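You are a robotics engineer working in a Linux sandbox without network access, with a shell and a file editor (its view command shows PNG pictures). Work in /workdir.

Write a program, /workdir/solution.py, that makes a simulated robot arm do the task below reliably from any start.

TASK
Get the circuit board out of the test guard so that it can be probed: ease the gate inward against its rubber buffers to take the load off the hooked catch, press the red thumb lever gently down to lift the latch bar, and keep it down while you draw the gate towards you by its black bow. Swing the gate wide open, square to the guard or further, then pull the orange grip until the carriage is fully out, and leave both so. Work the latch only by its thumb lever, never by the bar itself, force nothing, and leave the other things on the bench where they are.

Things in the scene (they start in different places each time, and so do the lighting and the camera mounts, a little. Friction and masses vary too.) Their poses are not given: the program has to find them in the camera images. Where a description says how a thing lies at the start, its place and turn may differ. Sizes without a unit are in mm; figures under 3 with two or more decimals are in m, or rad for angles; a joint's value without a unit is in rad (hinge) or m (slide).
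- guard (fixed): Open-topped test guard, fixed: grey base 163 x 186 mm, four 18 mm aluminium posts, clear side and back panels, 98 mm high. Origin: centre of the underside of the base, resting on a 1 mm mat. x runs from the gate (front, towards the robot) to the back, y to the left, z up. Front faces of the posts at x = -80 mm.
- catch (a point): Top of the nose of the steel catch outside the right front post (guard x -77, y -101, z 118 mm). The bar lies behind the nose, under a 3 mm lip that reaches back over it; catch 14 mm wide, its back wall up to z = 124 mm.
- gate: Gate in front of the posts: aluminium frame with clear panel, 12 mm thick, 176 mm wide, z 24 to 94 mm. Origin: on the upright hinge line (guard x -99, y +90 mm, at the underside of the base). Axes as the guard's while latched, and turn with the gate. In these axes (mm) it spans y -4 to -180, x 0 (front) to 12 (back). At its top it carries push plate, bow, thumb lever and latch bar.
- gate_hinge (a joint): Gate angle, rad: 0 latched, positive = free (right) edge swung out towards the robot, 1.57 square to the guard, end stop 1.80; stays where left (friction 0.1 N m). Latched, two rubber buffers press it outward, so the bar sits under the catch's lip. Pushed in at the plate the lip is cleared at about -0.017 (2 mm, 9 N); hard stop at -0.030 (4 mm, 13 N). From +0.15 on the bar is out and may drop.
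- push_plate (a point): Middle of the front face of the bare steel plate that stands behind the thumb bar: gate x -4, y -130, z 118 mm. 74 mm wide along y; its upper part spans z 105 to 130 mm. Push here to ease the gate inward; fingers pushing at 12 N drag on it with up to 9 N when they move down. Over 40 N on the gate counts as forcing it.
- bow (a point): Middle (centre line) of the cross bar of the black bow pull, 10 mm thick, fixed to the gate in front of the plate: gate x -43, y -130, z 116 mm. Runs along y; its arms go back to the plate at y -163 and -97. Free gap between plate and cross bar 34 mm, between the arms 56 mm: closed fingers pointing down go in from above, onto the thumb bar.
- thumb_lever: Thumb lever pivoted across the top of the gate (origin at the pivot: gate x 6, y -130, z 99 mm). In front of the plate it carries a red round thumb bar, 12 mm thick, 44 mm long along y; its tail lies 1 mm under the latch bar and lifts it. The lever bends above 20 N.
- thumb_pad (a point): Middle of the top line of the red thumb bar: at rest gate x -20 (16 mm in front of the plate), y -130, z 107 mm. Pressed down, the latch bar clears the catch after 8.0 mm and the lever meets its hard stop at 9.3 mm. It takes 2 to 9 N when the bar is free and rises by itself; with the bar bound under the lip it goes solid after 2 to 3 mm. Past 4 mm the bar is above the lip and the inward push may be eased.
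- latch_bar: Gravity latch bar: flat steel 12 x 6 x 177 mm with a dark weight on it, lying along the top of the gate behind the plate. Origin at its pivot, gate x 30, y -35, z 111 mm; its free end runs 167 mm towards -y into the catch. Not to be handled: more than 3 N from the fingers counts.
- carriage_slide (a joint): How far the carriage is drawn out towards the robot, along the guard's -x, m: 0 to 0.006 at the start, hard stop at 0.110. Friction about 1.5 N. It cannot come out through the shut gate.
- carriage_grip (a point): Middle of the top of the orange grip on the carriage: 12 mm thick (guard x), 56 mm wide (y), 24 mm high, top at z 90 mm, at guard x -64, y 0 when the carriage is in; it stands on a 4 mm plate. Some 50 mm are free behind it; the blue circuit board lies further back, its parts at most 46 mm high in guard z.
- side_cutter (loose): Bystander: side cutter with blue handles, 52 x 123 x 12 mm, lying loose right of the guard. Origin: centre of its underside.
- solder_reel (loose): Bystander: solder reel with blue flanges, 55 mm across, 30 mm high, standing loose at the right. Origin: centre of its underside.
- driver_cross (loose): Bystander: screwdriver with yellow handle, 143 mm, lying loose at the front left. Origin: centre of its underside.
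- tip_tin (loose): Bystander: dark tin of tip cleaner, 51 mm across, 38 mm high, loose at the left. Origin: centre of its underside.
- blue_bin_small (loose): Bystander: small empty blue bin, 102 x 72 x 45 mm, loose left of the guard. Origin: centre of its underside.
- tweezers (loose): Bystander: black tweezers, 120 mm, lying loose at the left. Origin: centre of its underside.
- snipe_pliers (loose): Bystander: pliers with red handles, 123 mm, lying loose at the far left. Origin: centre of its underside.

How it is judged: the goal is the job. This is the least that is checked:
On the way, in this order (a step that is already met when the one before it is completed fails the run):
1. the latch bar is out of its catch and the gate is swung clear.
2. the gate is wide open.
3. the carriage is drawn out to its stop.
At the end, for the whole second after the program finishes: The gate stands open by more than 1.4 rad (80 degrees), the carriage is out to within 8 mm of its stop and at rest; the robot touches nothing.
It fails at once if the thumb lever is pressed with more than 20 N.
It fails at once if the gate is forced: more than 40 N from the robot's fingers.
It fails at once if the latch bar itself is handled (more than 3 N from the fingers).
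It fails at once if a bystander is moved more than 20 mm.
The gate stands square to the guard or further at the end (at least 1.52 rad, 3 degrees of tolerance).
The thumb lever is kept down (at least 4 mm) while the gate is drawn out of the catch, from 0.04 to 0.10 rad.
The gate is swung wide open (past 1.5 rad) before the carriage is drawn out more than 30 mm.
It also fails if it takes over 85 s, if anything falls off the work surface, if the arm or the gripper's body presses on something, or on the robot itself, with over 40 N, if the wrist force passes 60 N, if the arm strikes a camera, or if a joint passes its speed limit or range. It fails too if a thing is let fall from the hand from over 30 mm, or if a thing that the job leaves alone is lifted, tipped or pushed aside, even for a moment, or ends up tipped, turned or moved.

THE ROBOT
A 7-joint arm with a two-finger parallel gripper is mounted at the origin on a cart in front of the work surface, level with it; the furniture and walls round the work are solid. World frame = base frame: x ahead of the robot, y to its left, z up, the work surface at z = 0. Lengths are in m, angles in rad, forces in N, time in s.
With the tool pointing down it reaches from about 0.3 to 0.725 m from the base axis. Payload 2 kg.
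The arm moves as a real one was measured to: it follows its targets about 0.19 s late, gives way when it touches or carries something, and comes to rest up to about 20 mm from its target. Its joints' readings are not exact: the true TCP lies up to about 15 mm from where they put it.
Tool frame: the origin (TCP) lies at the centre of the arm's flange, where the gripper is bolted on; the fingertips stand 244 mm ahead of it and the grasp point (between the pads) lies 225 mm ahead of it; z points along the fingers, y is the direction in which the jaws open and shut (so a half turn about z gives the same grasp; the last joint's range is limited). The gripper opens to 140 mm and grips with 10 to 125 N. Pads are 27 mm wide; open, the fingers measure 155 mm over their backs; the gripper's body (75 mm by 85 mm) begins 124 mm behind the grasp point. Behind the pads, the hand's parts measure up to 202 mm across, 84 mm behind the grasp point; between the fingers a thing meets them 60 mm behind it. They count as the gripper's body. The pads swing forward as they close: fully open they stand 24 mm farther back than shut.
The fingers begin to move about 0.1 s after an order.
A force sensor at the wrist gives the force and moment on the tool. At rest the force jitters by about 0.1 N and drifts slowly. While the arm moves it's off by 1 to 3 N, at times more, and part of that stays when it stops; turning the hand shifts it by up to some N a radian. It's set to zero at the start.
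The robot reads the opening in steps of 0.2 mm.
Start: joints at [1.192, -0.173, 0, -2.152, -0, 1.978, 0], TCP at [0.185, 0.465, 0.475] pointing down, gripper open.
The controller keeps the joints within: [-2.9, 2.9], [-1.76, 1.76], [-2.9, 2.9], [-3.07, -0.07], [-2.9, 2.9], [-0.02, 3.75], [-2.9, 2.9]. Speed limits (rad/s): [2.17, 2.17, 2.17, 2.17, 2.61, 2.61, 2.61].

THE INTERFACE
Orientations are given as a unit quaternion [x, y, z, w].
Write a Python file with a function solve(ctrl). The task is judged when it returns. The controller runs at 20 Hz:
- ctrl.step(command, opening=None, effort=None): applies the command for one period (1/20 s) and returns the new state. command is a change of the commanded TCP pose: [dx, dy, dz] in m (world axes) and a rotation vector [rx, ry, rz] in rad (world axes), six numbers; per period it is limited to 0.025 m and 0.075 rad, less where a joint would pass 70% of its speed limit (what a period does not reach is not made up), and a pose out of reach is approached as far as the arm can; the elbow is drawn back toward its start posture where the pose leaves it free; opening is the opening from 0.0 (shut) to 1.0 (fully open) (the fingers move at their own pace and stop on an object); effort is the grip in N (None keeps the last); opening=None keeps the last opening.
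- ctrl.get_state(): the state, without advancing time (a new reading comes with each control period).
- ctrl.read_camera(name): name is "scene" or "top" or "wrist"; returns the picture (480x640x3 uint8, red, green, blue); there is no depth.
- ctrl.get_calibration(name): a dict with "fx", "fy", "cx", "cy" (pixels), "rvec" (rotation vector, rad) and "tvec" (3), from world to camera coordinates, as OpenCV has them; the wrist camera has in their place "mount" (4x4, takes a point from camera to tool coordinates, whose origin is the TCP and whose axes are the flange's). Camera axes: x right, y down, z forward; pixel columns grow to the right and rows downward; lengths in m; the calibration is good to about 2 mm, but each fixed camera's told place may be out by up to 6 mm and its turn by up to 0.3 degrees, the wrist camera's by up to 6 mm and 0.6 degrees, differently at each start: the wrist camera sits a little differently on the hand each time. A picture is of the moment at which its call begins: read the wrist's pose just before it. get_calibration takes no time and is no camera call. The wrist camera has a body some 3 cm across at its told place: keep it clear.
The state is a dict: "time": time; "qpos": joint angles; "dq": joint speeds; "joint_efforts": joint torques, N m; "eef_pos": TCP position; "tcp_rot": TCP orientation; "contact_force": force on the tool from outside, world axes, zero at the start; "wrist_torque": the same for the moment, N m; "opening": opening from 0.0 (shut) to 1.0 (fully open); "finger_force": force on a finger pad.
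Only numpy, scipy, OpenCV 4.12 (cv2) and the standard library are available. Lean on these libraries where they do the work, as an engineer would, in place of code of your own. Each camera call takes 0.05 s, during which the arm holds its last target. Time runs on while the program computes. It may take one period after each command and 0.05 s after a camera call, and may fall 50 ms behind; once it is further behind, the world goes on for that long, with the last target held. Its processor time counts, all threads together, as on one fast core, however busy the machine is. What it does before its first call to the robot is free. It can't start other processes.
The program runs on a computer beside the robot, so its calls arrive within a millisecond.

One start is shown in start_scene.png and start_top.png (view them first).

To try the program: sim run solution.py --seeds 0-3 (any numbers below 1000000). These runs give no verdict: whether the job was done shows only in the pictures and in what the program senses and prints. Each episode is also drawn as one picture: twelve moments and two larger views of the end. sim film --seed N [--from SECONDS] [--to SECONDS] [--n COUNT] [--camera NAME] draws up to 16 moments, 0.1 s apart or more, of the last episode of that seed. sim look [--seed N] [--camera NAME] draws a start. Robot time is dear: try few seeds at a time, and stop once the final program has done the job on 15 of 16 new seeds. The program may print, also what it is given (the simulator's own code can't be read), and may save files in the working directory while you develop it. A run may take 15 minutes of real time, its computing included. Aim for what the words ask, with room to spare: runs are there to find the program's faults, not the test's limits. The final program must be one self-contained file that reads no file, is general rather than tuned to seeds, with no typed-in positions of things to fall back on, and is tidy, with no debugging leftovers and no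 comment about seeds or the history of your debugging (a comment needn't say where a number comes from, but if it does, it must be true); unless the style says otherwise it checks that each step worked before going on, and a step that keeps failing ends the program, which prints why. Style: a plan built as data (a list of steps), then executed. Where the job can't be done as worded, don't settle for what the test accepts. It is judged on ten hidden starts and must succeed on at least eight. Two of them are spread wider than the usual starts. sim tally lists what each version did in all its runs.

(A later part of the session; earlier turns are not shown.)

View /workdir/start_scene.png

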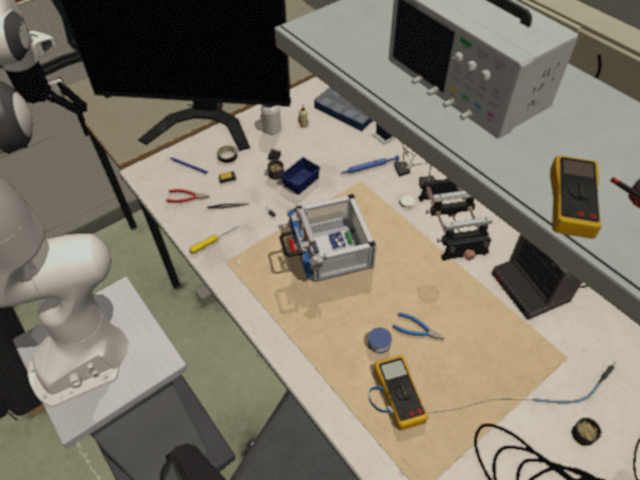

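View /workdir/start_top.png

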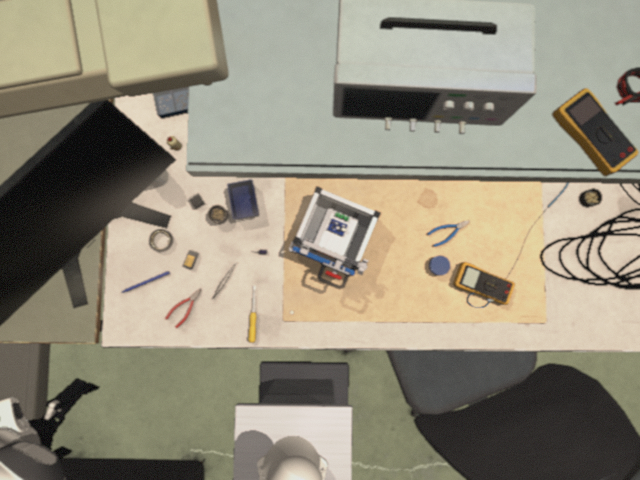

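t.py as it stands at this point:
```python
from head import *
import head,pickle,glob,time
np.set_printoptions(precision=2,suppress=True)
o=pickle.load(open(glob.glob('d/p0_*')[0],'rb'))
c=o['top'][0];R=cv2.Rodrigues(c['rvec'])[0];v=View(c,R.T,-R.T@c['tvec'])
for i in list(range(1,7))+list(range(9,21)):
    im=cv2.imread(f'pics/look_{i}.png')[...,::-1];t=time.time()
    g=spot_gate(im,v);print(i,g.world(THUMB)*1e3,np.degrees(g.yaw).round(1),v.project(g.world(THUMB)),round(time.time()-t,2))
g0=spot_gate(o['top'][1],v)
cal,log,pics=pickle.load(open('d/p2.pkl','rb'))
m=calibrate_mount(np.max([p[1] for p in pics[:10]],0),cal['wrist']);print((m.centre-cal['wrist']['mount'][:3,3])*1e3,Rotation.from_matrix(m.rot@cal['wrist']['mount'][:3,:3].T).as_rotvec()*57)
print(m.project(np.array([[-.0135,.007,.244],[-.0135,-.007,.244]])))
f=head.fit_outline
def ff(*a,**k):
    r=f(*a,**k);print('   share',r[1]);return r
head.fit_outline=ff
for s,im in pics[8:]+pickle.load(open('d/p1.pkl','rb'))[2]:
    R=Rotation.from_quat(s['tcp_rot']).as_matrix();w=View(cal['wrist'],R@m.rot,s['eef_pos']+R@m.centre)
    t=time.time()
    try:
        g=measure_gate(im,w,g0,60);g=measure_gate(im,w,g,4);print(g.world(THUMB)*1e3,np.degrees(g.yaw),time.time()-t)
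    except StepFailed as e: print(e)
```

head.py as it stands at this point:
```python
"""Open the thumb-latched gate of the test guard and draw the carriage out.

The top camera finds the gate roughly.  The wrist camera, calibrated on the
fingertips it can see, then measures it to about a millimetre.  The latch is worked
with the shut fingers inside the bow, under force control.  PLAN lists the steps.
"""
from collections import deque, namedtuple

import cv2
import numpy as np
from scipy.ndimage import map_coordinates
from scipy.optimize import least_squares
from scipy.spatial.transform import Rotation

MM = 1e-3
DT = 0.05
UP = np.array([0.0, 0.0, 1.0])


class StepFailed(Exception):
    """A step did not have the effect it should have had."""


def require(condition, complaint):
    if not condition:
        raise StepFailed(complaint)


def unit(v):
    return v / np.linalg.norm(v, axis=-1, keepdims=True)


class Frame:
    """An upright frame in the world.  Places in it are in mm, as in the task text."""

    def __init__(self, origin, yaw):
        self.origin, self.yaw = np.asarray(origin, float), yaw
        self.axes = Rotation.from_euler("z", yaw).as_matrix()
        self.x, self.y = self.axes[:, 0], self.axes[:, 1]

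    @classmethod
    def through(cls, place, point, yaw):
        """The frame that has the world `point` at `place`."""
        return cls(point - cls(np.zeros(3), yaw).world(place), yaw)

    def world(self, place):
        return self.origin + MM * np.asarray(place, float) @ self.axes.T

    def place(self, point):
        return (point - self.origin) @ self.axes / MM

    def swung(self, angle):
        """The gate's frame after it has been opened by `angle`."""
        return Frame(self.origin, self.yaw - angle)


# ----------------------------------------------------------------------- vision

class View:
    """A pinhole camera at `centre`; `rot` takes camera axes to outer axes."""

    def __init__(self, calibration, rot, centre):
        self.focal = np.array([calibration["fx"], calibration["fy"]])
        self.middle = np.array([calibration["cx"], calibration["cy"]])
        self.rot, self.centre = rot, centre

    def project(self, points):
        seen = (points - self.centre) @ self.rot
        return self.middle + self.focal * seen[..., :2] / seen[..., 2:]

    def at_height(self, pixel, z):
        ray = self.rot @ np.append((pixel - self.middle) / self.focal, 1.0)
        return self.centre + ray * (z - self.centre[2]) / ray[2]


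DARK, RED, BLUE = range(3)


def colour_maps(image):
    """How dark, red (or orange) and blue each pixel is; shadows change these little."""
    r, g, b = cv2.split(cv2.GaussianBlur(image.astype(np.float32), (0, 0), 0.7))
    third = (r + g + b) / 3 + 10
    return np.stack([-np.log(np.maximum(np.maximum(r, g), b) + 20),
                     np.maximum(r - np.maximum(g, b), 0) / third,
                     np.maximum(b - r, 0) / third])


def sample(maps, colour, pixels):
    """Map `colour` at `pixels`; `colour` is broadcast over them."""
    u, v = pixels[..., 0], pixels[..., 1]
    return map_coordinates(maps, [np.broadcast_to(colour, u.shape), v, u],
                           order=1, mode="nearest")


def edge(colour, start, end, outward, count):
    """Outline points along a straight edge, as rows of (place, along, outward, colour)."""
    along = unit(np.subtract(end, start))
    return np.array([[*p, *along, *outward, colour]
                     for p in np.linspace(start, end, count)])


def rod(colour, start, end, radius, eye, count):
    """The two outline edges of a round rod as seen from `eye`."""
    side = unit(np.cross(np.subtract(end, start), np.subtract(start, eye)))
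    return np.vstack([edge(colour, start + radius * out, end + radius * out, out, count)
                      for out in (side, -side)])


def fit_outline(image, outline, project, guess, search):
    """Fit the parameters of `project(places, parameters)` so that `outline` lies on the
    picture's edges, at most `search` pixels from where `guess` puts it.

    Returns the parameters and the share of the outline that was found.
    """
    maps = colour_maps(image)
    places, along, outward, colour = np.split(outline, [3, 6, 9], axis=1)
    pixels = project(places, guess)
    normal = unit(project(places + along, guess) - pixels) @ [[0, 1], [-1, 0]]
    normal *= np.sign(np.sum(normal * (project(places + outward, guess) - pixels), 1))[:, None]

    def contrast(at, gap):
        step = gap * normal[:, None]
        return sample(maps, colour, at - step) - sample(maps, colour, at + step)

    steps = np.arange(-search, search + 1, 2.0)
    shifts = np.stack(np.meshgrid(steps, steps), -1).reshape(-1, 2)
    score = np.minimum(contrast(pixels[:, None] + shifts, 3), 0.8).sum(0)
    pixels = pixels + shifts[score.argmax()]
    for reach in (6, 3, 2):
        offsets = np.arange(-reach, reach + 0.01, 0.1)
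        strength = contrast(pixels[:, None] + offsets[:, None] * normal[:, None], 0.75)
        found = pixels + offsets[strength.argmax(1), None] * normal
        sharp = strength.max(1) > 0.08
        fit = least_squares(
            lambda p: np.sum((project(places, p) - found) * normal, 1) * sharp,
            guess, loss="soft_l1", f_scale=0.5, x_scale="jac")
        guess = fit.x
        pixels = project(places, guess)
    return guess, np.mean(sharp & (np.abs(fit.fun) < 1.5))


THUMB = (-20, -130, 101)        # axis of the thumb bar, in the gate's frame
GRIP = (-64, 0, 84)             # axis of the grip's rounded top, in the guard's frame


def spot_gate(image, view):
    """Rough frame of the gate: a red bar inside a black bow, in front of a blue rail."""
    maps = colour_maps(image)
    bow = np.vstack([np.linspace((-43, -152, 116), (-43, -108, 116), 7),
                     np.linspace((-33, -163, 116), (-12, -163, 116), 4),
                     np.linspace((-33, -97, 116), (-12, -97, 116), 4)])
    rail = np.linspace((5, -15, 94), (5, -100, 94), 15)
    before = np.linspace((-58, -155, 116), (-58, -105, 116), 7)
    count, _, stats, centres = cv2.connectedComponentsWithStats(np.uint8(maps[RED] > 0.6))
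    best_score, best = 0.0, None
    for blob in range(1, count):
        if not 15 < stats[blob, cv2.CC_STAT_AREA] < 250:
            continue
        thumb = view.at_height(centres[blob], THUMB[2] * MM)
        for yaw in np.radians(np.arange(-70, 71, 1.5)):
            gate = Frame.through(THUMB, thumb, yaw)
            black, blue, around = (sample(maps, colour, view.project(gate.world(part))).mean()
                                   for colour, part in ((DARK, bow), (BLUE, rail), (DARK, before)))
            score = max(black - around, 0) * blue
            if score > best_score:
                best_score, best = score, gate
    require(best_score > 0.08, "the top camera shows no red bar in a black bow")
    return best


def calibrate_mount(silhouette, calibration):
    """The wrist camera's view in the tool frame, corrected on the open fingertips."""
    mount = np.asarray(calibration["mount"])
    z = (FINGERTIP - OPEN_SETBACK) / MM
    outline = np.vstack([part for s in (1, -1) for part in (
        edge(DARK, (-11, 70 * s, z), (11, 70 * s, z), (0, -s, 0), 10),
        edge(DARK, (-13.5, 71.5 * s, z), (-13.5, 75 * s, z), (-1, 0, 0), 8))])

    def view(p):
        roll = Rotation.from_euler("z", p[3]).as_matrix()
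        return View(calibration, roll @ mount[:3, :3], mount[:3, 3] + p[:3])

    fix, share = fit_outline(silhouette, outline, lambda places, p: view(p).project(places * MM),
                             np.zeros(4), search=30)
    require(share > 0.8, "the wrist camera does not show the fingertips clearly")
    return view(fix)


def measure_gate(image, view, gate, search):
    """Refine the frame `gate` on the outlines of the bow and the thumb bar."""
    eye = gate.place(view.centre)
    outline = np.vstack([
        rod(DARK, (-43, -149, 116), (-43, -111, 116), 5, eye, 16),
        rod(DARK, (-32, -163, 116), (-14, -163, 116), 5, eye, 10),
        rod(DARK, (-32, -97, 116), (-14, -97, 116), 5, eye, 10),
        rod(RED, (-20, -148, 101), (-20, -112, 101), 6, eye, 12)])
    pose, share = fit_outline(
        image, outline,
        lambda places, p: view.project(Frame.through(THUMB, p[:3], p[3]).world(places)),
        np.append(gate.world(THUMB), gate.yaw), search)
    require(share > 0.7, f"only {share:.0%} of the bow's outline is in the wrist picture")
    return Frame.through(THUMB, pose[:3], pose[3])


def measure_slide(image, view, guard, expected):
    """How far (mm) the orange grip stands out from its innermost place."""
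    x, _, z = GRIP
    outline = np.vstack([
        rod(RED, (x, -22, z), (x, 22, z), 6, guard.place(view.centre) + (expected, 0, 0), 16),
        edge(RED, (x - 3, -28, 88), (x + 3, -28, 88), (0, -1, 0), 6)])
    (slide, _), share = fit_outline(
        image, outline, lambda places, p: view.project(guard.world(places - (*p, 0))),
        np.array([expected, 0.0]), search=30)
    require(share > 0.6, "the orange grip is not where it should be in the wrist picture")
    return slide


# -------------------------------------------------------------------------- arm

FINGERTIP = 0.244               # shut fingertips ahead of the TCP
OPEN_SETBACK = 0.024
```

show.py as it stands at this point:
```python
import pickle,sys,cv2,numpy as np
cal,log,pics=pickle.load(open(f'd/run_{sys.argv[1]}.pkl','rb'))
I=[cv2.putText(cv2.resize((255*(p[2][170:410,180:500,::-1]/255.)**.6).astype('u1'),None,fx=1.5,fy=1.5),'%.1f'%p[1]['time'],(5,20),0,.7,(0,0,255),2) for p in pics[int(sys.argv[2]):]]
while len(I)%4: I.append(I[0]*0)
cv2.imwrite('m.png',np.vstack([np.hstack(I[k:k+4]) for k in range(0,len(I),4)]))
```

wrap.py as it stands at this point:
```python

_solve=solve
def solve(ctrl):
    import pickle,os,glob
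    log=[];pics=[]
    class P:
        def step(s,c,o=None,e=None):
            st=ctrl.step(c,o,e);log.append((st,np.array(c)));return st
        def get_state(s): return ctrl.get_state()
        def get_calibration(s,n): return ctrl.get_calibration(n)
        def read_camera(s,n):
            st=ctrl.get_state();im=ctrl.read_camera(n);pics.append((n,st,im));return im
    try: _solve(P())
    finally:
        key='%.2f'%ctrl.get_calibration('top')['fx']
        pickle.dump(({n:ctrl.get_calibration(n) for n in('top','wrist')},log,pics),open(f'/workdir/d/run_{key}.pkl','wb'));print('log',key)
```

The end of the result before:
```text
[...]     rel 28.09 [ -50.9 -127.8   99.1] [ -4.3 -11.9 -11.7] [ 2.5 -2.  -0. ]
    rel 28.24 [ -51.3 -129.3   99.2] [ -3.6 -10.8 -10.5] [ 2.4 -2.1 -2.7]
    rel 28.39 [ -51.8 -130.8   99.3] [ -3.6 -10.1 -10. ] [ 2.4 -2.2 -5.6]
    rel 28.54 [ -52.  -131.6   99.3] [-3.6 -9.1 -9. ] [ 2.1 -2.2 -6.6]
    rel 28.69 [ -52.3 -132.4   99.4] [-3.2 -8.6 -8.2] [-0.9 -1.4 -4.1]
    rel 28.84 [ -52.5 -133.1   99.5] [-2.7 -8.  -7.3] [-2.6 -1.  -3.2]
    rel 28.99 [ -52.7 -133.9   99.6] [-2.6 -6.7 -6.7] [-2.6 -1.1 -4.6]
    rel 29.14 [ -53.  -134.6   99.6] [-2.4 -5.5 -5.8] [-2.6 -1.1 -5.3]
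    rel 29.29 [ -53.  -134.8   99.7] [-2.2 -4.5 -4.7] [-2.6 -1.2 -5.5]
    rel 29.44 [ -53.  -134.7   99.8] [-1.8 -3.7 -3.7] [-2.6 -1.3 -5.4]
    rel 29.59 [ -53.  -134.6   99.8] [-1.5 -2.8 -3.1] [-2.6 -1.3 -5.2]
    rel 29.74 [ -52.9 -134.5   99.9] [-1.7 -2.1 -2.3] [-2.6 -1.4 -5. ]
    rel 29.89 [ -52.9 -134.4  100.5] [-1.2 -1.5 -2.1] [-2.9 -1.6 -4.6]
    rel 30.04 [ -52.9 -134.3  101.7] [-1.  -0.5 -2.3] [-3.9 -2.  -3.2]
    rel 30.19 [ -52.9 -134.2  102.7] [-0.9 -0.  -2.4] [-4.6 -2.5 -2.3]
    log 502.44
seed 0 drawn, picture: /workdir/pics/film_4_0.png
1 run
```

```bash
cd /workdir; python3 show.py 502.44 -8
```

View /workdir/m.png

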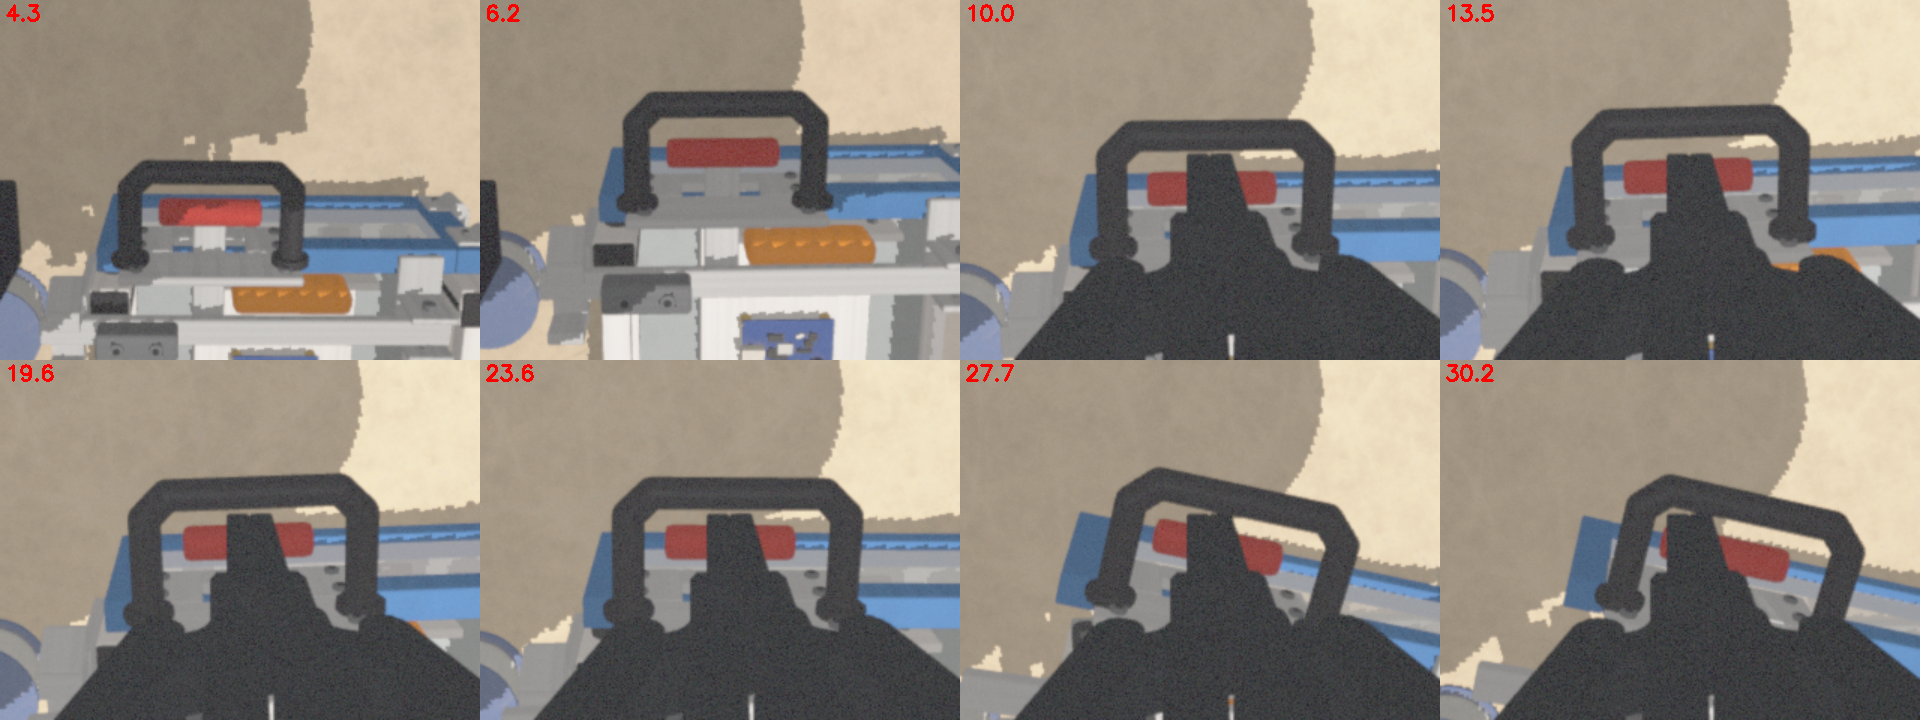

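```bash
cd /workdir; cat head.py arm.py > lib.py; cat > t.py <<'E'
from lib import *
import pickle
np.set_printoptions(precision=2,suppress=True,linewidth=200)
cal,log,pics=pickle.load(open('d/run_502.44.pkl','rb'))
g=Frame.through(THUMB,np.array([514.6,-294.1,107.8])*MM,-0.21944)
z=[s for s,c in log if 7.1<s['time']<7.35];F0=np.mean([s['contact_force'] for s in z],0);T0=np.mean([s['wrist_torque'] for s in z],0)
for s,c in log:
    t=s['time']
    if 10.3<t<10.9 or 16.1<t<17.6 or abs(t%1)<.05 and t>10:
        R=Rotation.from_quat(s['tcp_rot']);tip=s['eef_pos']+R.apply([0,0,.244])
        F=(F0-s['contact_force'])@g.axes;T=(T0-s['wrist_torque'])@g.axes
        print('%.2f'%t,g.place(tip),F,T,'Ty+.244Fx=%.3f'%(T[1]+.244*F[0]),s['opening'],s['finger_force'])
m=calibrate_mount(np.max([p[2] for p in pics[1:7]],0),cal['wrist'])
for n,s,im in pics[7:]:
    R=Rotation.from_quat(s['tcp_rot']).as_matrix();w=View(cal['wrist'],R@m.rot,s['eef_pos']+R@m.centre)
    try:
        h=measure_gate(im,w,g,20);h=measure_gate(im,w,h,2);print(s['time'],g.place(h.origin),g.place(h.world(THUMB)),g.yaw-h.yaw,h.place(s['eef_pos']+R[:,2]*.244))
    except StepFailed as e: print(e)
E
python3 t.py
```

```text
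10.34 [ -19.07 -129.66  111.02] [-0.38  0.45 -0.23] [0.   0.05 0.  ] Ty+.244Fx=-0.044 0.0 0.0
10.39 [ -18.95 -129.56  111.03] [-0.04  0.23  0.07] [-0.01 -0.02 -0.  ] Ty+.244Fx=-0.027 0.0 0.0
10.44 [ -18.95 -129.53  111.02] [-0.04  0.21 -0.39] [-0.  0.  0.] Ty+.244Fx=-0.005 0.0 0.0
10.49 [ -18.84 -129.59  111.12] [0.06 0.49 0.04] [-0.   -0.02 -0.  ] Ty+.244Fx=-0.010 0.0 0.0
10.54 [ -18.49 -129.73  111.43] [-0.08  0.34 -0.16] [-0.   -0.03  0.  ] Ty+.244Fx=-0.052 0.0 0.0
10.59 [ -17.85 -129.93  111.92] [-0.06  0.16 -0.34] [-0.   -0.03  0.01] Ty+.244Fx=-0.048 0.0 0.0
10.64 [ -17.41 -130.02  112.1 ] [ 3.02  0.08 -2.57] [-0.17 -1.   -0.02] Ty+.244Fx=-0.267 -0.0 1.5142833834397607
10.69 [ -17.39 -130.02  112.09] [ 3.26 -0.36 -2.93] [-0.23 -1.14 -0.02] Ty+.244Fx=-0.341 -0.0 1.7611736807157286
10.74 [ -17.37 -130.01  112.11] [ 3.44 -0.05 -2.5 ] [-0.18 -1.21 -0.02] Ty+.244Fx=-0.372 -0.0 1.856662793434225
10.79 [ -17.35 -130.    112.11] [ 3.95  0.11 -2.12] [-0.12 -1.32 -0.02] Ty+.244Fx=-0.354 -0.0 2.005337471491657
10.84 [ -17.31 -130.    112.13] [ 4.1  -0.05 -2.  ] [-0.12 -1.42 -0.03] Ty+.244Fx=-0.420 -0.0 2.151734566432424
10.89 [ -17.29 -129.99  112.12] [ 4.57  0.07 -2.32] [-0.11 -1.55 -0.03] Ty+.244Fx=-0.432 -0.0 2.3513275233563036
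11.04 [ -17.24 -130.01  112.16] [ 5.44 -0.11 -2.32] [-0.16 -1.83 -0.04] Ty+.244Fx=-0.502 -0.0 2.7765529230237007
12.04 [ -14.68 -130.11  112.3 ] [11.32 -0.17 -3.78] [-0.21 -3.79 -0.12] Ty+.244Fx=-1.024 -0.0 5.7426114461850375
13.04 [ -13.99 -130.11  112.26] [12.89 -0.53 -6.45] [-0.26 -4.27 -0.14] Ty+.244Fx=-1.125 0.0 6.478945043636486
14.04 [ -14.14 -130.12  112.2 ] [12.26 -0.29 -7.53] [-0.18 -3.97 -0.13] Ty+.244Fx=-0.984 0.0 6.054404918686487
15.04 [ -14.22 -130.07  112.1 ] [12.02  0.33 -9.26] [-0.06 -3.85 -0.13] Ty+.244Fx=-0.920 0.0 5.897497149417177
16.04 [ -14.24 -130.01  111.92] [ 12.77   0.43 -14.06] [-0.12 -4.13 -0.13] Ty+.244Fx=-1.016 0.0 6.369525690679438
16.14 [ -14.26 -130.    111.88] [ 12.71   0.17 -14.47] [-0.14 -4.11 -0.13] Ty+.244Fx=-1.011 0.0 6.346673397347331
16.19 [ -14.28 -130.01  111.86] [ 12.55   0.12 -14.62] [-0.15 -4.1  -0.13] Ty+.244Fx=-1.039 0.0 6.333798993146047
16.24 [ -14.28 -130.01  111.85] [ 12.9    0.29 -15.06] [-0.16 -4.12 -0.13] Ty+.244Fx=-0.967 0.0 6.351508779334836
16.29 [ -14.29 -130.01  111.85] [ 12.91   0.22 -15.24] [-0.16 -4.11 -0.14] Ty+.244Fx=-0.964 0.0 6.364950853167102
16.34 [ -14.29 -130.01  111.83] [ 12.33   0.45 -13.66] [-0.1  -4.   -0.13] Ty+.244Fx=-0.992 0.0 6.172077941300813
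16.39 [ -14.29 -130.    111.41] [ 11.87   0.73 -12.92] [-0.04 -3.78 -0.13] Ty+.244Fx=-0.887 -0.0 5.841901588719338
16.44 [ -14.28 -129.99  110.57] [ 11.6    0.78 -12.3 ] [-0.02 -3.68 -0.12] Ty+.244Fx=-0.850 -0.0 5.710704905795865
16.49 [ -14.27 -129.98  109.54] [ 11.23   0.47 -12.83] [-0.   -3.71 -0.11] Ty+.244Fx=-0.968 -0.0 6.133424426316196
16.54 [ -14.27 -129.97  108.54] [ 11.07   0.49 -11.82] [ 0.01 -3.6  -0.11] Ty+.244Fx=-0.895 -0.0 5.597378345482866
16.59 [ -14.36 -129.97  107.66] [ 10.49   0.85 -11.25] [ 0.1  -3.53 -0.08] Ty+.244Fx=-0.969 -0.0 5.202100028454879
16.64 [ -14.48 -129.93  106.58] [ 10.61   0.55 -11.3 ] [ 0.13 -3.51 -0.09] Ty+.244Fx=-0.918 -0.0 5.228610306512564
16.69 [ -14.5  -129.92  105.29] [ 11.12   0.61 -11.11] [ 0.12 -3.54 -0.09] Ty+.244Fx=-0.829 -0.0 5.342077324166894
16.74 [ -14.46 -129.92  104.13] [ 11.55   0.59 -11.71] [ 0.08 -3.79 -0.1 ] Ty+.244Fx=-0.970 -0.0 5.714114705915563
16.79 [ -14.4  -129.95  103.43] [ 11.99   0.62 -11.71] [-0.   -3.95 -0.11] Ty+.244Fx=-1.026 -0.0 5.916889141662978
16.84 [ -14.23 -129.96  103.25] [ 12.08   0.38 -12.31] [-0.   -4.06 -0.11] Ty+.244Fx=-1.117 -0.0 5.995167305809446
16.89 [ -14.05 -129.96  103.24] [ 12.42   0.49 -12.99] [-0.05 -4.18 -0.12] Ty+.244Fx=-1.150 0.0 6.386831070994958
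16.94 [ -13.96 -129.97  103.2 ] [ 13.05   0.47 -13.54] [-0.08 -4.28 -0.12] Ty+.244Fx=-1.094 0.0 6.493272597435862
16.99 [ -13.86 -129.98  103.18] [ 12.83   0.5  -14.01] [-0.1  -4.27 -0.13] Ty+.244Fx=-1.134 0.0 6.464049945061561
17.04 [ -13.75 -129.97  103.17] [ 13.29   0.56 -14.8 ] [-0.08 -4.35 -0.13] Ty+.244Fx=-1.109 0.0 6.535719160165172
17.09 [ -13.76 -129.97  103.16] [ 13.11   0.34 -14.92] [-0.1  -4.34 -0.13] Ty+.244Fx=-1.146 0.0 6.5151870108093135
17.14 [ -13.77 -129.97  103.15] [ 13.05   0.16 -15.01] [-0.11 -4.32 -0.13] Ty+.244Fx=-1.136 0.0 6.487184792349581
17.19 [ -13.78 -129.96  103.13] [ 12.96   0.35 -15.22] [-0.1  -4.3  -0.13] Ty+.244Fx=-1.133 0.0 6.4739001882844605
17.24 [ -13.81 -129.96  103.09] [ 12.21   0.55 -13.61] [-0.01 -4.1  -0.12] Ty+.244Fx=-1.124 0.0 6.231165253120707
17.29 [ -13.81 -129.97  102.71] [ 11.58   0.93 -12.46] [ 0.03 -3.89 -0.11] Ty+.244Fx=-1.059 0.0 5.771064789341835
17.34 [ -13.83 -129.97  102.04] [ 11.33   0.84 -12.05] [ 0.03 -3.79 -0.1 ] Ty+.244Fx=-1.028 -0.0 5.70820193484451
17.39 [ -13.89 -129.97  101.27] [ 10.92   1.09 -11.73] [ 0.06 -3.71 -0.09] Ty+.244Fx=-1.047 -0.0 5.511100714938948
17.44 [ -13.89 -129.95  100.49] [ 12.05   1.09 -13.85] [ 0.   -3.85 -0.11] Ty+.244Fx=-0.908 -0.0 6.993052413999976
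17.49 [ -13.87 -129.95  100.42] [ 12.54   1.13 -14.25] [-0.03 -4.05 -0.12] Ty+.244Fx=-0.987 -0.0 7.788075625212514
17.54 [ -13.87 -129.93  100.41] [ 12.59   1.25 -14.98] [ 0.02 -4.07 -0.13] Ty+.244Fx=-1.000 -0.0 7.858893250959227
17.59 [ -13.88 -129.94  100.39] [ 12.69   0.96 -14.49] [-0.01 -4.08 -0.13] Ty+.244Fx=-0.981 -0.0 7.797030236160936
18.04 [ -13.91 -129.93  100.32] [ 12.92   1.01 -16.33] [-0.05 -4.12 -0.13] Ty+.244Fx=-0.963 -0.0 7.999740446393844
19.04 [ -13.93 -129.94  100.28] [ 12.74   0.87 -17.01] [-0.14 -4.03 -0.13] Ty+.244Fx=-0.918 -0.0 7.958719101443421
20.04 [ -14.2  -129.96  100.28] [ 11.02   0.59 -16.11] [-0.15 -3.45 -0.12] Ty+.244Fx=-0.759 -0.0 7.267654396130183
21.04 [ -15.26 -130.01  100.35] [  8.22  -0.43 -13.28] [-0.42 -2.57 -0.08] Ty+.244Fx=-0.569 -0.0 6.292753309026011
22.04 [ -19.56 -129.9    99.97] [  1.34  -0.29 -11.42] [-0.18 -0.3   0.03] Ty+.244Fx=0.024 -0.0 4.94651125993788
23.04 [ -20.63 -129.79   99.7 ] [ -0.28  -0.28 -12.09] [-0.13  0.01  0.04] Ty+.244Fx=-0.057 -0.0 5.53762068899573
24.04 [ -20.64 -129.8    99.71] [ -0.33  -0.52 -11.43] [-0.25  0.08  0.04] Ty+.244Fx=0.003 -0.0 5.315720911237634
25.04 [ -29.03 -128.89   99.5 ] [ -1.99  -1.3  -11.65] [-0.68  0.64  0.1 ] Ty+.244Fx=0.158 -0.0 5.826484269637149
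26.04 [ -37.29 -127.84   99.38] [ -2.69  -3.96 -12.32] [-1.61  0.92  0.1 ] Ty+.244Fx=0.261 -0.0 6.063938559691451
27.04 [ -44.08 -126.75   99.22] [ -4.17  -7.75 -12.24] [-2.98  1.37  0.1 ] Ty+.244Fx=0.354 -0.0 6.021856338090075
28.04 [ -50.71 -127.37   99.12] [ -4.27 -11.74 -12.12] [-4.29  1.39  0.07] Ty+.244Fx=0.347 -0.0 5.851666126035866
29.04 [ -52.78 -134.19   99.55] [-2.25 -6.51 -6.27] [-2.31  0.71  0.03] Ty+.244Fx=0.161 -0.0 3.1329282140359282
30.04 [ -52.9  -134.31  101.66] [-1.   -0.52 -2.35] [-0.33  0.28  0.01] Ty+.244Fx=0.035 -0.0 1.1296122847124934
4.35 [ 0.27 -0.73  0.59] [ -20.   -130.69  101.59] 0.002097524078159968 [ -54.06 -118.24  165.68]
6.2417 [ 0.07 -0.02 -0.03] [ -19.96 -130.01  100.97] 0.0002696584053978046 [ -21.1  -130.58  148.02]
9.9917 [-0.24  0.85  0.25] [ -19.95 -129.2   101.25] -0.0021975639016635906 [ -21.64 -131.65  110.31]
13.5417 [0.53 0.74 0.52] [ -16.41 -129.7   101.52] -0.023535407938795272 [ -17.63 -130.5   111.69]
19.5917 [-0.47  1.26  0.04] [ -16.53 -129.29  101.04] -0.03022893903298296 [ -17.45 -130.73  100.23]
23.6417 [-0.01  1.   -0.3 ] [ -22.91 -128.52  100.7 ] 0.022371485011639713 [ -17.66 -131.24  100.02]
only 14% of the bow's outline is in the wrist picture
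only 18% of the bow's outline is in the wrist picture
```

```bash
cd /workdir; python3 - <<'E'
s=open('head.py').read()
s=s.replace('''def fit_outline(image, outline,''','''def fit_outline(maps, outline,''').replace('''    maps = colour_maps(image)
    places, along''','''    places, along''').replace("picture's edges, at most","edges in `maps`, at most")
s=s.replace('''    fix, share = fit_outline(silhouette, outline,''','''    darkness = -cv2.GaussianBlur(silhouette.mean(2), (0, 0), 0.7)[None] / 200
    fix, share = fit_outline(darkness, outline,''')
s=s.replace("        image, outline,","        colour_maps(image), outline,")
s=s.replace("outline, lambda places, p: view.project(guard","outline,\n        lambda places, p: view.project(guard")
open('head.py','w').write(s)
E
cat > steps.py <<'E'

# ------------------------------------------------------------------------ steps

# Places of the middle of the shut fingertips, in the gate's frame (mm).
BOW_Y = -130
AT_PLATE, MID_GAP, AT_BOW = -17.5, -21.0, -24.5
HOVER_Z = 148
THUMB_TOP_Z = 107
CLEAR_OF_THUMB_Z = 110
HINGE = (-99, 90, 0)            # in the guard's frame

INWARD_PUSH = 11.5              # N; the lip is cleared at 9 and the gate's stop met at 13
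THUMB_HOLD = 13.0               # N; the lever takes up to 9 and bends above 20
PRESS_LIMIT = 22.0              # N; lever and drag on the plate together
UNLATCHED, WIDE_OPEN = 0.22, 1.68   # gate angles, rad
FULL_SLIDE = 110.0              # mm
UPRIGHT_REACH = 0.605           # m; further out the hand leans back to clear the shelf
WRIST_TURN = 2.65               # rad; the most that is asked of the last joint


class Job:
    """The robot, and what has been found out about the scene so far."""

    def __init__(self, ctrl):
        self.ctrl = ctrl
        self.arm = Arm(ctrl)
        self.mount = None       # wrist camera's view in the tool frame
        self.shut = None        # gate's frame while latched
        self.guard = None
        self.gate = None        # gate's frame now
        self.slide = 0.0        # carriage, mm

    @property
    def angle(self):
        return self.shut.yaw - self.gate.yaw

    def look(self):
        """A wrist picture and the view it was taken from."""
        state = self.ctrl.get_state()
        image = self.ctrl.read_camera("wrist")
        rot = Rotation.from_quat(state["tcp_rot"]).as_matrix()
        return image, View(self.ctrl.get_calibration("wrist"), rot @ self.mount.rot,
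                           state["eef_pos"] + rot @ self.mount.centre)

    def look_at_gate(self, search):
        self.gate = measure_gate(*self.look(), self.gate, search)

    def look_at_grip(self):
        self.slide = measure_slide(*self.look(), self.guard, self.slide)

    def in_bow(self, x, z):
        """Hand pose in or over the bow, square to the gate as far as the wrist turns."""
        tip = self.gate.world((x, BOW_Y, z))
        return tip, pointing_down(max(self.gate.yaw, np.arctan2(tip[1], tip[0]) - WRIST_TURN))

    def at_grip(self, slide, z):
        """Hand pose at or over the grip, with the jaws across its thickness."""
        lean = max(self.guard.world(GRIP)[0] - UPRIGHT_REACH, 0) / 0.3
        return (self.guard.world((GRIP[0] - slide, GRIP[1], z)),
                Rotation.from_rotvec(-lean * self.guard.y) * pointing_down(self.guard.yaw - np.pi / 2))

    def thumb_depth(self):
        return THUMB_TOP_Z - self.gate.place(self.arm.tip)[2]

    def bear(self, inward, down, rate):
        """Loads that push on the gate with `inward` and `down` newtons, and not sideways."""
        return [self.arm.towards(self.gate.x, inward, rate), self.arm.towards(self.gate.y, 0, rate),
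                self.arm.towards(-UP, down, rate)]


def periods(seconds):
    return range(1, round(seconds / DT) + 1)


def find_gate(job):
    calibration = job.ctrl.get_calibration("top")
    rot = Rotation.from_rotvec(calibration["rvec"]).as_matrix().T
    job.gate = spot_gate(job.ctrl.read_camera("top"),
                         View(calibration, rot, -rot @ calibration["tvec"]))


def approach_gate(job):
    """Go to the gate; against the passing background the fingers stay the only dark thing."""
    pictures = [job.ctrl.read_camera("wrist")
                for k in job.arm.glide(*job.in_bow(-55, 175), 3.5) if k % 12 == 0]
    job.mount = calibrate_mount(np.max(pictures, axis=0), job.ctrl.get_calibration("wrist"))


def measure_latch(job):
    job.arm.wait(0.3)
    job.look_at_gate(search=60)


def hover_over_bow(job):
    job.arm.move(*job.in_bow(MID_GAP, HOVER_Z), 1.5)
    job.arm.settle()
    job.look_at_gate(search=12)
    if job.shut is None:
        job.shut = job.gate
        job.guard = Frame.through(HINGE, job.gate.origin, job.gate.yaw)


def enter_bow(job):
    arm = job.arm
    arm.set_jaws(0)
    arm.move(*job.in_bow(MID_GAP, CLEAR_OF_THUMB_Z), 2.3, max_force=5)
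    miss = np.linalg.norm(arm.tip - job.in_bow(MID_GAP, CLEAR_OF_THUMB_Z)[0]) / MM
    require(miss < 4, f"the fingers stopped {miss:.0f} mm from their place in the bow")
    arm.zero_force()


def ease_gate_inward(job):
    arm = job.arm
    for _ in arm.glide(*job.in_bow(AT_PLATE + 1, CLEAR_OF_THUMB_Z), 0.7):
        if arm.push @ job.gate.x > 2:
            break
    for _ in periods(5):
        arm.tick(loads=job.bear(INWARD_PUSH, 0, rate=7))
        travel = job.gate.place(arm.tip)[0] - AT_PLATE
        require(travel < 8, "the fingers did not meet the push plate")
        if arm.push @ job.gate.x > INWARD_PUSH - 0.4:
            require(travel > 1, "the gate did not give way to the push")
            return
    raise StepFailed("the push on the plate did not build up")


def press_thumb_lever(job):
    """Slide down the plate until the bar is above the lip, then ease off the plate."""
    arm = job.arm
    for _ in periods(7):
        arm.tick(loads=job.bear(INWARD_PUSH, PRESS_LIMIT, rate=5))
        # The pads feel only forces square to their surface, so not the drag on the plate.
        on_lever = np.sqrt(max((2 * arm.state["finger_force"]) ** 2 - (arm.push @ job.gate.x) ** 2, 0))
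        if job.thumb_depth() > 5.5 or on_lever > THUMB_HOLD:
            break
    require(job.thumb_depth() > 4.5, "the thumb lever went solid: the bar is bound under the lip")
    for _ in periods(1.5):
        if -arm.push[2] < THUMB_HOLD + 1:
            break
        arm.tick(loads=job.bear(INWARD_PUSH, THUMB_HOLD - 3, rate=12))
    for _ in periods(4):
        arm.tick(loads=job.bear(0, THUMB_HOLD, rate=7))
        if arm.push @ job.gate.x < 1 and -arm.push[2] > THUMB_HOLD - 1.5:
            break
    require(job.thumb_depth() > 7.5, f"the thumb lever is only {job.thumb_depth():.1f} mm down")


def take_hold_of_bow(job):
    arm = job.arm
    stop = arm.tip
    job.look_at_gate(search=12)
    print('hold', job.angle, job.gate.place(arm.tip))
    for _ in periods(2.5):
        arm.tick(loads=job.bear(0, 0, rate=7))
        if (arm.tip - stop)[2] > 0.6 * MM:
            break
    z = job.gate.place(stop)[2] + 2.5
    arm.move(*job.in_bow(AT_PLATE, z), 0.8)
    job.look_at_gate(search=12)
    print('hold', job.angle, job.gate.place(arm.tip))
    arm.move(*job.in_bow(AT_BOW - 1.5, z), 1.5)
    job.look_at_gate(search=12)
    print('hold', job.angle, job.gate.place(arm.tip))
    for _ in periods(3):
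        arm.tick(loads=[arm.towards(-UP, THUMB_HOLD, 7)])
        if -arm.push[2] > THUMB_HOLD - 1.5:
            break
    job.look_at_gate(search=12)
    print('hold', job.angle, job.gate.place(arm.tip))


def swing(job, angle, seconds, z, loads):
    """Lead the gate round its hinge to `angle` with the fingers against the bow."""
    arm, start = job.arm, job.angle
    for k in periods(seconds + LAG * DT):
        job.gate = job.shut.swung(start + (angle - start) * smooth(k * DT / seconds))
        arm.tick(*job.in_bow(AT_BOW, z), loads=loads())
        resistance = np.linalg.norm(arm.push[:2])
        require(resistance < 12, f"the gate resists with {resistance:.0f} N at {job.angle:.2f} rad")


def draw_gate_out(job):
    arm = job.arm
    swing(job, UNLATCHED, 2.2, THUMB_TOP_Z,
          lambda: [arm.towards(-UP, THUMB_HOLD, 7), arm.towards(job.gate.y, 0, 7)])
    job.look_at_gate(search=20)
    print('drawn', job.angle, job.gate.place(arm.tip))
    require(job.angle > 0.16, f"the gate came out only to {job.angle:.2f} rad")


def release_thumb_lever(job):
    arm, depth = job.arm, job.thumb_depth()
    for _ in periods(2.5):
        arm.tick(loads=[arm.towards(-UP, 0, 8), arm.towards(job.gate.y, 0, 7)])
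        if job.thumb_depth() < depth - 1:
            break
    arm.move(*job.in_bow(AT_BOW, CLEAR_OF_THUMB_Z), 1.0)
    require(job.thumb_depth() < 1, "the fingers did not come up from the thumb lever")


def swing_gate_open(job):
    swing(job, WIDE_OPEN, 5.0, CLEAR_OF_THUMB_Z, lambda: [])


def leave_gate(job):
    arm = job.arm
    arm.move(*job.in_bow(MID_GAP, CLEAR_OF_THUMB_Z + 2), 0.6)
    arm.move(*job.in_bow(MID_GAP, HOVER_Z + 5), 1.5)
    arm.set_jaws(FULL_OPENING)
    job.look_at_gate(search=30)
    print('left', job.angle, job.shut.place(job.gate.origin))
    require(job.angle > 1.59, f"the gate stands open only by {job.angle:.2f} rad")


def find_grip(job):
    job.arm.move(*job.at_grip(job.slide, HOVER_Z + 5), 2.5)
    job.arm.settle()
    job.look_at_grip()
    print('slide', job.slide)


def take_grip(job):
    arm = job.arm
    arm.set_jaws(38)
    arm.move(*job.at_grip(job.slide, 74), 2.3, max_force=6)
    arm.settle()
    arm.zero_force()
    arm.set_jaws(0)
    print('gap', arm.gap)
    require(8 < arm.gap < 20, f"the jaws closed to {arm.gap:.0f} mm, not on the grip")


def pull_carriage_out(job):
    arm, out = job.arm, -job.guard.x

    def unstrained():
        return [arm.towards(job.guard.y, 0, 5), arm.towards(UP, 0, 5)]

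    start, seconds = job.slide, 3.5
    for k in periods(seconds):
        slide = start + (FULL_SLIDE - 3 - start) * smooth(k * DT / seconds)
        arm.tick(*job.at_grip(slide, 74), loads=unstrained())
        job.slide = GRIP[0] - job.guard.place(arm.tip)[0]
        if arm.push @ out > 12:
            break
    for _ in periods(3):
        arm.tick(loads=[arm.towards(out, 8, 6), *unstrained()])
        if arm.push @ out > 7:
            break
    job.slide = GRIP[0] - job.guard.place(arm.tip)[0]
    print('pulled', job.slide, arm.push @ job.guard.axes)
    require(job.slide > FULL_SLIDE - 6, f"the carriage stuck at {job.slide:.0f} mm")
    for _ in periods(0.8):
        arm.tick(loads=[arm.towards(out, 1.5, 8), *unstrained()])


def leave_carriage(job):
    arm = job.arm
    arm.set_jaws(38)
    arm.move(*job.at_grip(job.slide, HOVER_Z + 5), 1.8)
    arm.set_jaws(FULL_OPENING)
    job.look_at_grip()
    print('slide', job.slide)
    require(job.slide > FULL_SLIDE - 5, f"the carriage is out by only {job.slide:.0f} mm")


PLAN=[find_gate,approach_gate,measure_latch,hover_over_bow,enter_bow,ease_gate_inward,press_thumb_lever,take_hold_of_bow,draw_gate_out,release_thumb_lever,swing_gate_open,leave_gate,find_grip,take_grip,pull_carriage_out,leave_carriage]
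def solve(ctrl):
    np.set_printoptions(precision=1,suppress=True,linewidth=200)
    job=Job(ctrl)
    for f in PLAN:
        f(job)
        print('%.2f'%job.arm.state['time'],f.__name__,job.gate.place(job.arm.tip),job.arm.push@job.gate.axes)
        if f is hover_over_bow: print('SHUT',list(job.shut.origin),job.shut.yaw,(job.mount.centre-ctrl.get_calibration('wrist')['mount'][:3,3])*1e3)
E
cat head.py arm.py steps.py wrap.py > dev.py; sim run dev.py --seeds 1
```

```text
seed 1: stopped at 16.74 s: the program stopped with an error, or used up its computing time (16.74 s, 0.09 s of it while the program computed)
  peaks (forces smoothed over 0.04 s; joint_speed as a share of its limit): {'wrist_N': 16.89, 'joint_speed': 0.25}
  printed:
    Traceback (most recent call last):
      File "/workdir/dev.py", line 641, in solve
        try: _solve(P())
             ~~~~~~^^^^^
      File "/workdir/dev.py", line 626, in solve
        f(job)
        ~^^^^^
      File "/workdir/dev.py", line 490, in press_thumb_lever
        require(job.thumb_depth() > 4.5, "the thumb lever went solid: the bar is bound under the lip")
        ~~~~~~~^^^^^^^^^^^^^^^^^^^^^^^^^^^^^^^^^^^^^^^^^^^^^^^^^^^^^^^^^^^^^^^^^^^^^^^^^^^^^^^^^^^^^^^
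      File "/workdir/dev.py", line 26, in require
        raise StepFailed(complaint)
    program.StepFailed: the thumb lever went solid: the bar is bound under the lip
    0.00 find_gate [-481.9  366.8  229.3] [0. 0. 0.]
    4.05 approach_gate [ -54.1 -131.9  174.4] [2.5 0.  0.1]
    4.35 measure_latch [ -66.1 -113.7  165.9] [ 2.7 -0.3  0. ]
    7.84 hover_over_bow [ -20.2 -129.9  148.7] [ 2.3 -0.  -0.3]
    SHUT [np.float64(0.5930793958829438), np.float64(-0.008617531824419586), np.float64(0.008341547552240092)] -0.203251297279579 [-3.9 -4.1  2.1]
    11.39 enter_bow [ -21. -130.  110.] [-0.3 -0.   0. ]
    13.84 ease_gate_inward [ -14.9 -130.1  110.2] [11.4 -0.1 -0.3]
    log 502.44
seed 1 drawn, picture: /workdir/pics/film_5_1.png
1 run
```

```bash
cd /workdir; sed -i "s/key='%.2f'%ctrl.get_calibration('top')\['fx'\]/key='%d'%(abs(ctrl.get_calibration('top')['tvec'][0])*1e6)/" wrap.py; cat > lg.py <<'E'
from lib import *
import pickle,sys
np.set_printoptions(precision=2,suppress=True,linewidth=200)
cal,log,pics=pickle.load(open(f'd/run_{sys.argv[1]}.pkl','rb'))
a=[float(x) for x in sys.argv[2:]]
g=Frame(a[:3],a[3]);tz,t0,t1,ev=a[4:]
z=[s for s,c in log if tz-.18<s['time']<tz+.01];F0=np.mean([s['contact_force'] for s in z],0)
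for s,c in [l for l in log if t0<l[0]['time']<t1][::int(ev)]:
    R=Rotation.from_quat(s['tcp_rot']);tip=s['eef_pos']+R.apply([0,0,.244])
    F=(F0-s['contact_force'])@g.axes
    print('%.2f'%s['time'],g.place(tip),F,'%.2f'%(2*s['finger_force']),(R*pointing_down(g.yaw).inv()).as_rotvec()@g.axes*1e3)
E
python3 lg.py 502.44 0.59308 -0.008618 0.0083415 -0.20325 11.39 11.3 17 2;python3 show.py 502.44 -4
```

```bash
cd /workdir; sim film --seed 1 --from 11 --to 16.7 --n 4 --camera wrist
```

```text
11.34 [ -21.15 -129.82  109.96] [0.17 0.   0.  ] 0.00 [0.33 1.17 0.89]
11.44 [ -20.97 -130.19  109.99] [-0.1   0.36 -0.11] 0.00 [0.38 0.63 0.22]
11.54 [ -20.94 -130.38  110.  ] [ 0.06  0.14 -0.11] 0.00 [ 0.45  0.52 -0.31]
11.64 [ -20.93 -130.14  109.99] [-0.18  0.27 -0.12] 0.00 [ 0.59  0.52 -0.58]
11.74 [ -20.9  -129.63  110.  ] [-0.2   0.21 -0.11] 0.00 [0.74 0.48 0.03]
11.84 [ -20.92 -129.18  109.92] [ 0.19  0.54 -0.18] 0.00 [0.89 0.63 0.79]
11.94 [ -20.54 -129.12  109.85] [0.19 0.42 0.  ] 0.00 [0.96 0.5  0.89]
12.04 [ -19.39 -129.5   109.86] [-0.12  0.38 -0.13] 0.00 [ 0.86 -0.21  0.32]
12.14 [ -17.81 -130.06  109.88] [ 3.03 -0.47 -1.51] 2.40 [ 0.58 -1.18 -0.38]
12.24 [ -17.86 -130.03  109.84] [ 2.52  0.21 -1.72] 2.35 [ 0.39 -0.31  0.02]
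12.34 [ -17.84 -130.05  109.85] [ 2.55  0.38 -1.45] 2.39 [ 0.01 -0.33  0.52]
12.44 [ -17.81 -130.04  109.88] [ 2.75  0.24 -1.16] 2.68 [ 0.03 -0.38  0.58]
12.54 [ -17.76 -130.06  109.92] [ 3.35  0.13 -0.35] 3.03 [ 0.12 -0.48  0.53]
12.64 [ -17.69 -130.06  109.98] [3.73 0.13 0.23] 3.37 [ 0.21 -0.62  0.49]
12.74 [ -17.65 -130.06  110.01] [3.95 0.24 0.71] 3.67 [ 0.28 -0.7   0.44]
12.84 [ -17.61 -130.04  110.04] [4.12 0.04 1.48] 3.92 [ 0.33 -0.77  0.06]
12.94 [ -17.58 -130.04  110.06] [4.47 0.19 1.68] 4.21 [ 0.39 -0.82 -0.29]
13.04 [ -17.51 -130.05  110.07] [5.49 0.05 0.98] 5.22 [ 0.3  -0.87 -0.16]
13.14 [ -17.45 -130.05  110.06] [6.35 0.08 0.42] 6.07 [ 0.02 -0.88  0.27]
13.24 [ -17.36 -130.06  110.09] [6.81 0.2  0.55] 6.56 [-0.05 -0.98  0.4 ]
13.34 [ -17.07 -130.09  110.1 ] [ 7.41 -0.2   0.32] 7.22 [-0.01 -1.18  0.36]
13.44 [ -16.68 -130.09  110.11] [8.31 0.12 0.2 ] 7.96 [ 0.03 -1.44  0.37]
13.54 [ -16.23 -130.1   110.13] [ 8.97 -0.12 -0.16] 8.77 [ 0.03 -1.74  0.38]
13.64 [ -15.73 -130.11  110.16] [ 9.96 -0.06 -0.11] 9.68 [ 0.03 -2.1   0.37]
13.74 [ -15.27 -130.12  110.16] [10.48 -0.09 -0.49] 10.44 [ 0.03 -2.39  0.39]
13.84 [ -14.91 -130.13  110.18] [11.42 -0.07 -0.28] 11.20 [ 0.03 -2.63  0.39]
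13.94 [ -14.67 -130.12  110.2 ] [11.88 -0.05 -0.65] 11.59 [ 0.03 -2.81  0.44]
14.04 [ -14.56 -130.13  110.16] [12.12 -0.08 -1.55] 11.89 [ 0.06 -2.83  0.41]
14.14 [ -14.54 -130.12  110.15] [12.47 -0.03 -2.03] 11.96 [ 0.1  -2.82  0.42]
14.24 [ -14.56 -130.12  110.12] [12.23 -0.28 -2.51] 11.85 [ 0.11 -2.73  0.44]
14.34 [ -14.6  -130.13  110.09] [12.06 -0.16 -3.02] 11.60 [-0.02 -2.35  0.49]
14.44 [ -14.64 -130.12  110.07] [11.98  0.1  -3.11] 11.48 [-0.11 -1.69  0.33]
14.54 [ -14.66 -130.11  110.06] [11.7  -0.06 -3.98] 11.37 [-0.05 -1.14  0.3 ]
14.64 [ -14.68 -130.11  110.05] [11.78 -0.08 -4.14] 11.30 [ 0.01 -1.01  0.28]
14.74 [ -14.69 -130.13  110.04] [11.83  0.11 -4.56] 11.33 [ 0.07 -0.99  0.24]
14.84 [ -14.72 -130.12  110.01] [11.63 -0.01 -5.  ] 11.30 [ 0.11 -0.9   0.21]
14.94 [ -14.73 -130.12  109.99] [11.76 -0.09 -5.29] 11.25 [ 0.14 -0.84  0.21]
15.04 [ -14.74 -130.12  109.98] [11.51 -0.06 -5.8 ] 11.24 [ 0.13 -0.81  0.22]
15.14 [ -14.76 -130.11  109.95] [11.55  0.04 -6.28] 11.22 [ 0.06 -0.73  0.35]
15.24 [ -14.78 -130.12  109.92] [11.53 -0.12 -6.66] 11.22 [ 0.   -0.67  0.42]
15.34 [ -14.8  -130.13  109.9 ] [11.52 -0.03 -6.99] 11.23 [ 0.04 -0.59  0.38]
15.44 [ -14.81 -130.12  109.88] [11.54  0.03 -7.84] 11.27 [ 0.07 -0.56  0.32]
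15.54 [ -14.83 -130.12  109.87] [11.56  0.05 -7.99] 11.26 [ 0.09 -0.49  0.15]
15.64 [ -14.85 -130.11  109.83] [11.76  0.06 -8.59] 11.31 [ 0.12 -0.42  0.09]
15.74 [ -14.85 -130.12  109.83] [11.75 -0.06 -8.97] 11.32 [ 0.13 -0.41  0.11]
15.84 [ -14.87 -130.11  109.8 ] [11.73  0.1  -9.41] 11.32 [ 0.12 -0.34  0.13]
15.94 [ -14.88 -130.12  109.78] [ 11.68   0.03 -10.01] 11.33 [ 0.05 -0.27  0.24]
16.04 [ -14.89 -130.13  109.76] [ 11.89  -0.01 -10.2 ] 11.31 [ 0.01 -0.24  0.28]
16.14 [ -14.91 -130.12  109.74] [ 11.84  -0.02 -10.74] 11.32 [ 0.05 -0.18  0.26]
16.24 [ -14.93 -130.12  109.72] [ 11.89   0.02 -11.45] 11.27 [ 0.06 -0.11  0.26]
16.34 [ -14.94 -130.13  109.71] [ 11.73   0.05 -11.76] 11.30 [ 0.08 -0.07  0.23]
16.44 [ -14.95 -130.12  109.68] [ 11.75   0.   -12.2 ] 11.31 [ 0.1  -0.01  0.12]
16.54 [ -14.97 -130.12  109.66] [ 11.57   0.14 -11.17] 10.82 [0.11 0.06 0.04]
16.64 [ -15.6  -130.14  108.02] [ 8.08  0.02 -8.53] 7.95 [0.11 2.95 0.02]
16.74 [ -16.59 -130.15  104.81] [  8.4   -0.12 -16.44] 17.98 [ 0.05  8.   -0.2 ]
```

```text
picture: /workdir/pics/part_0_1.png
```

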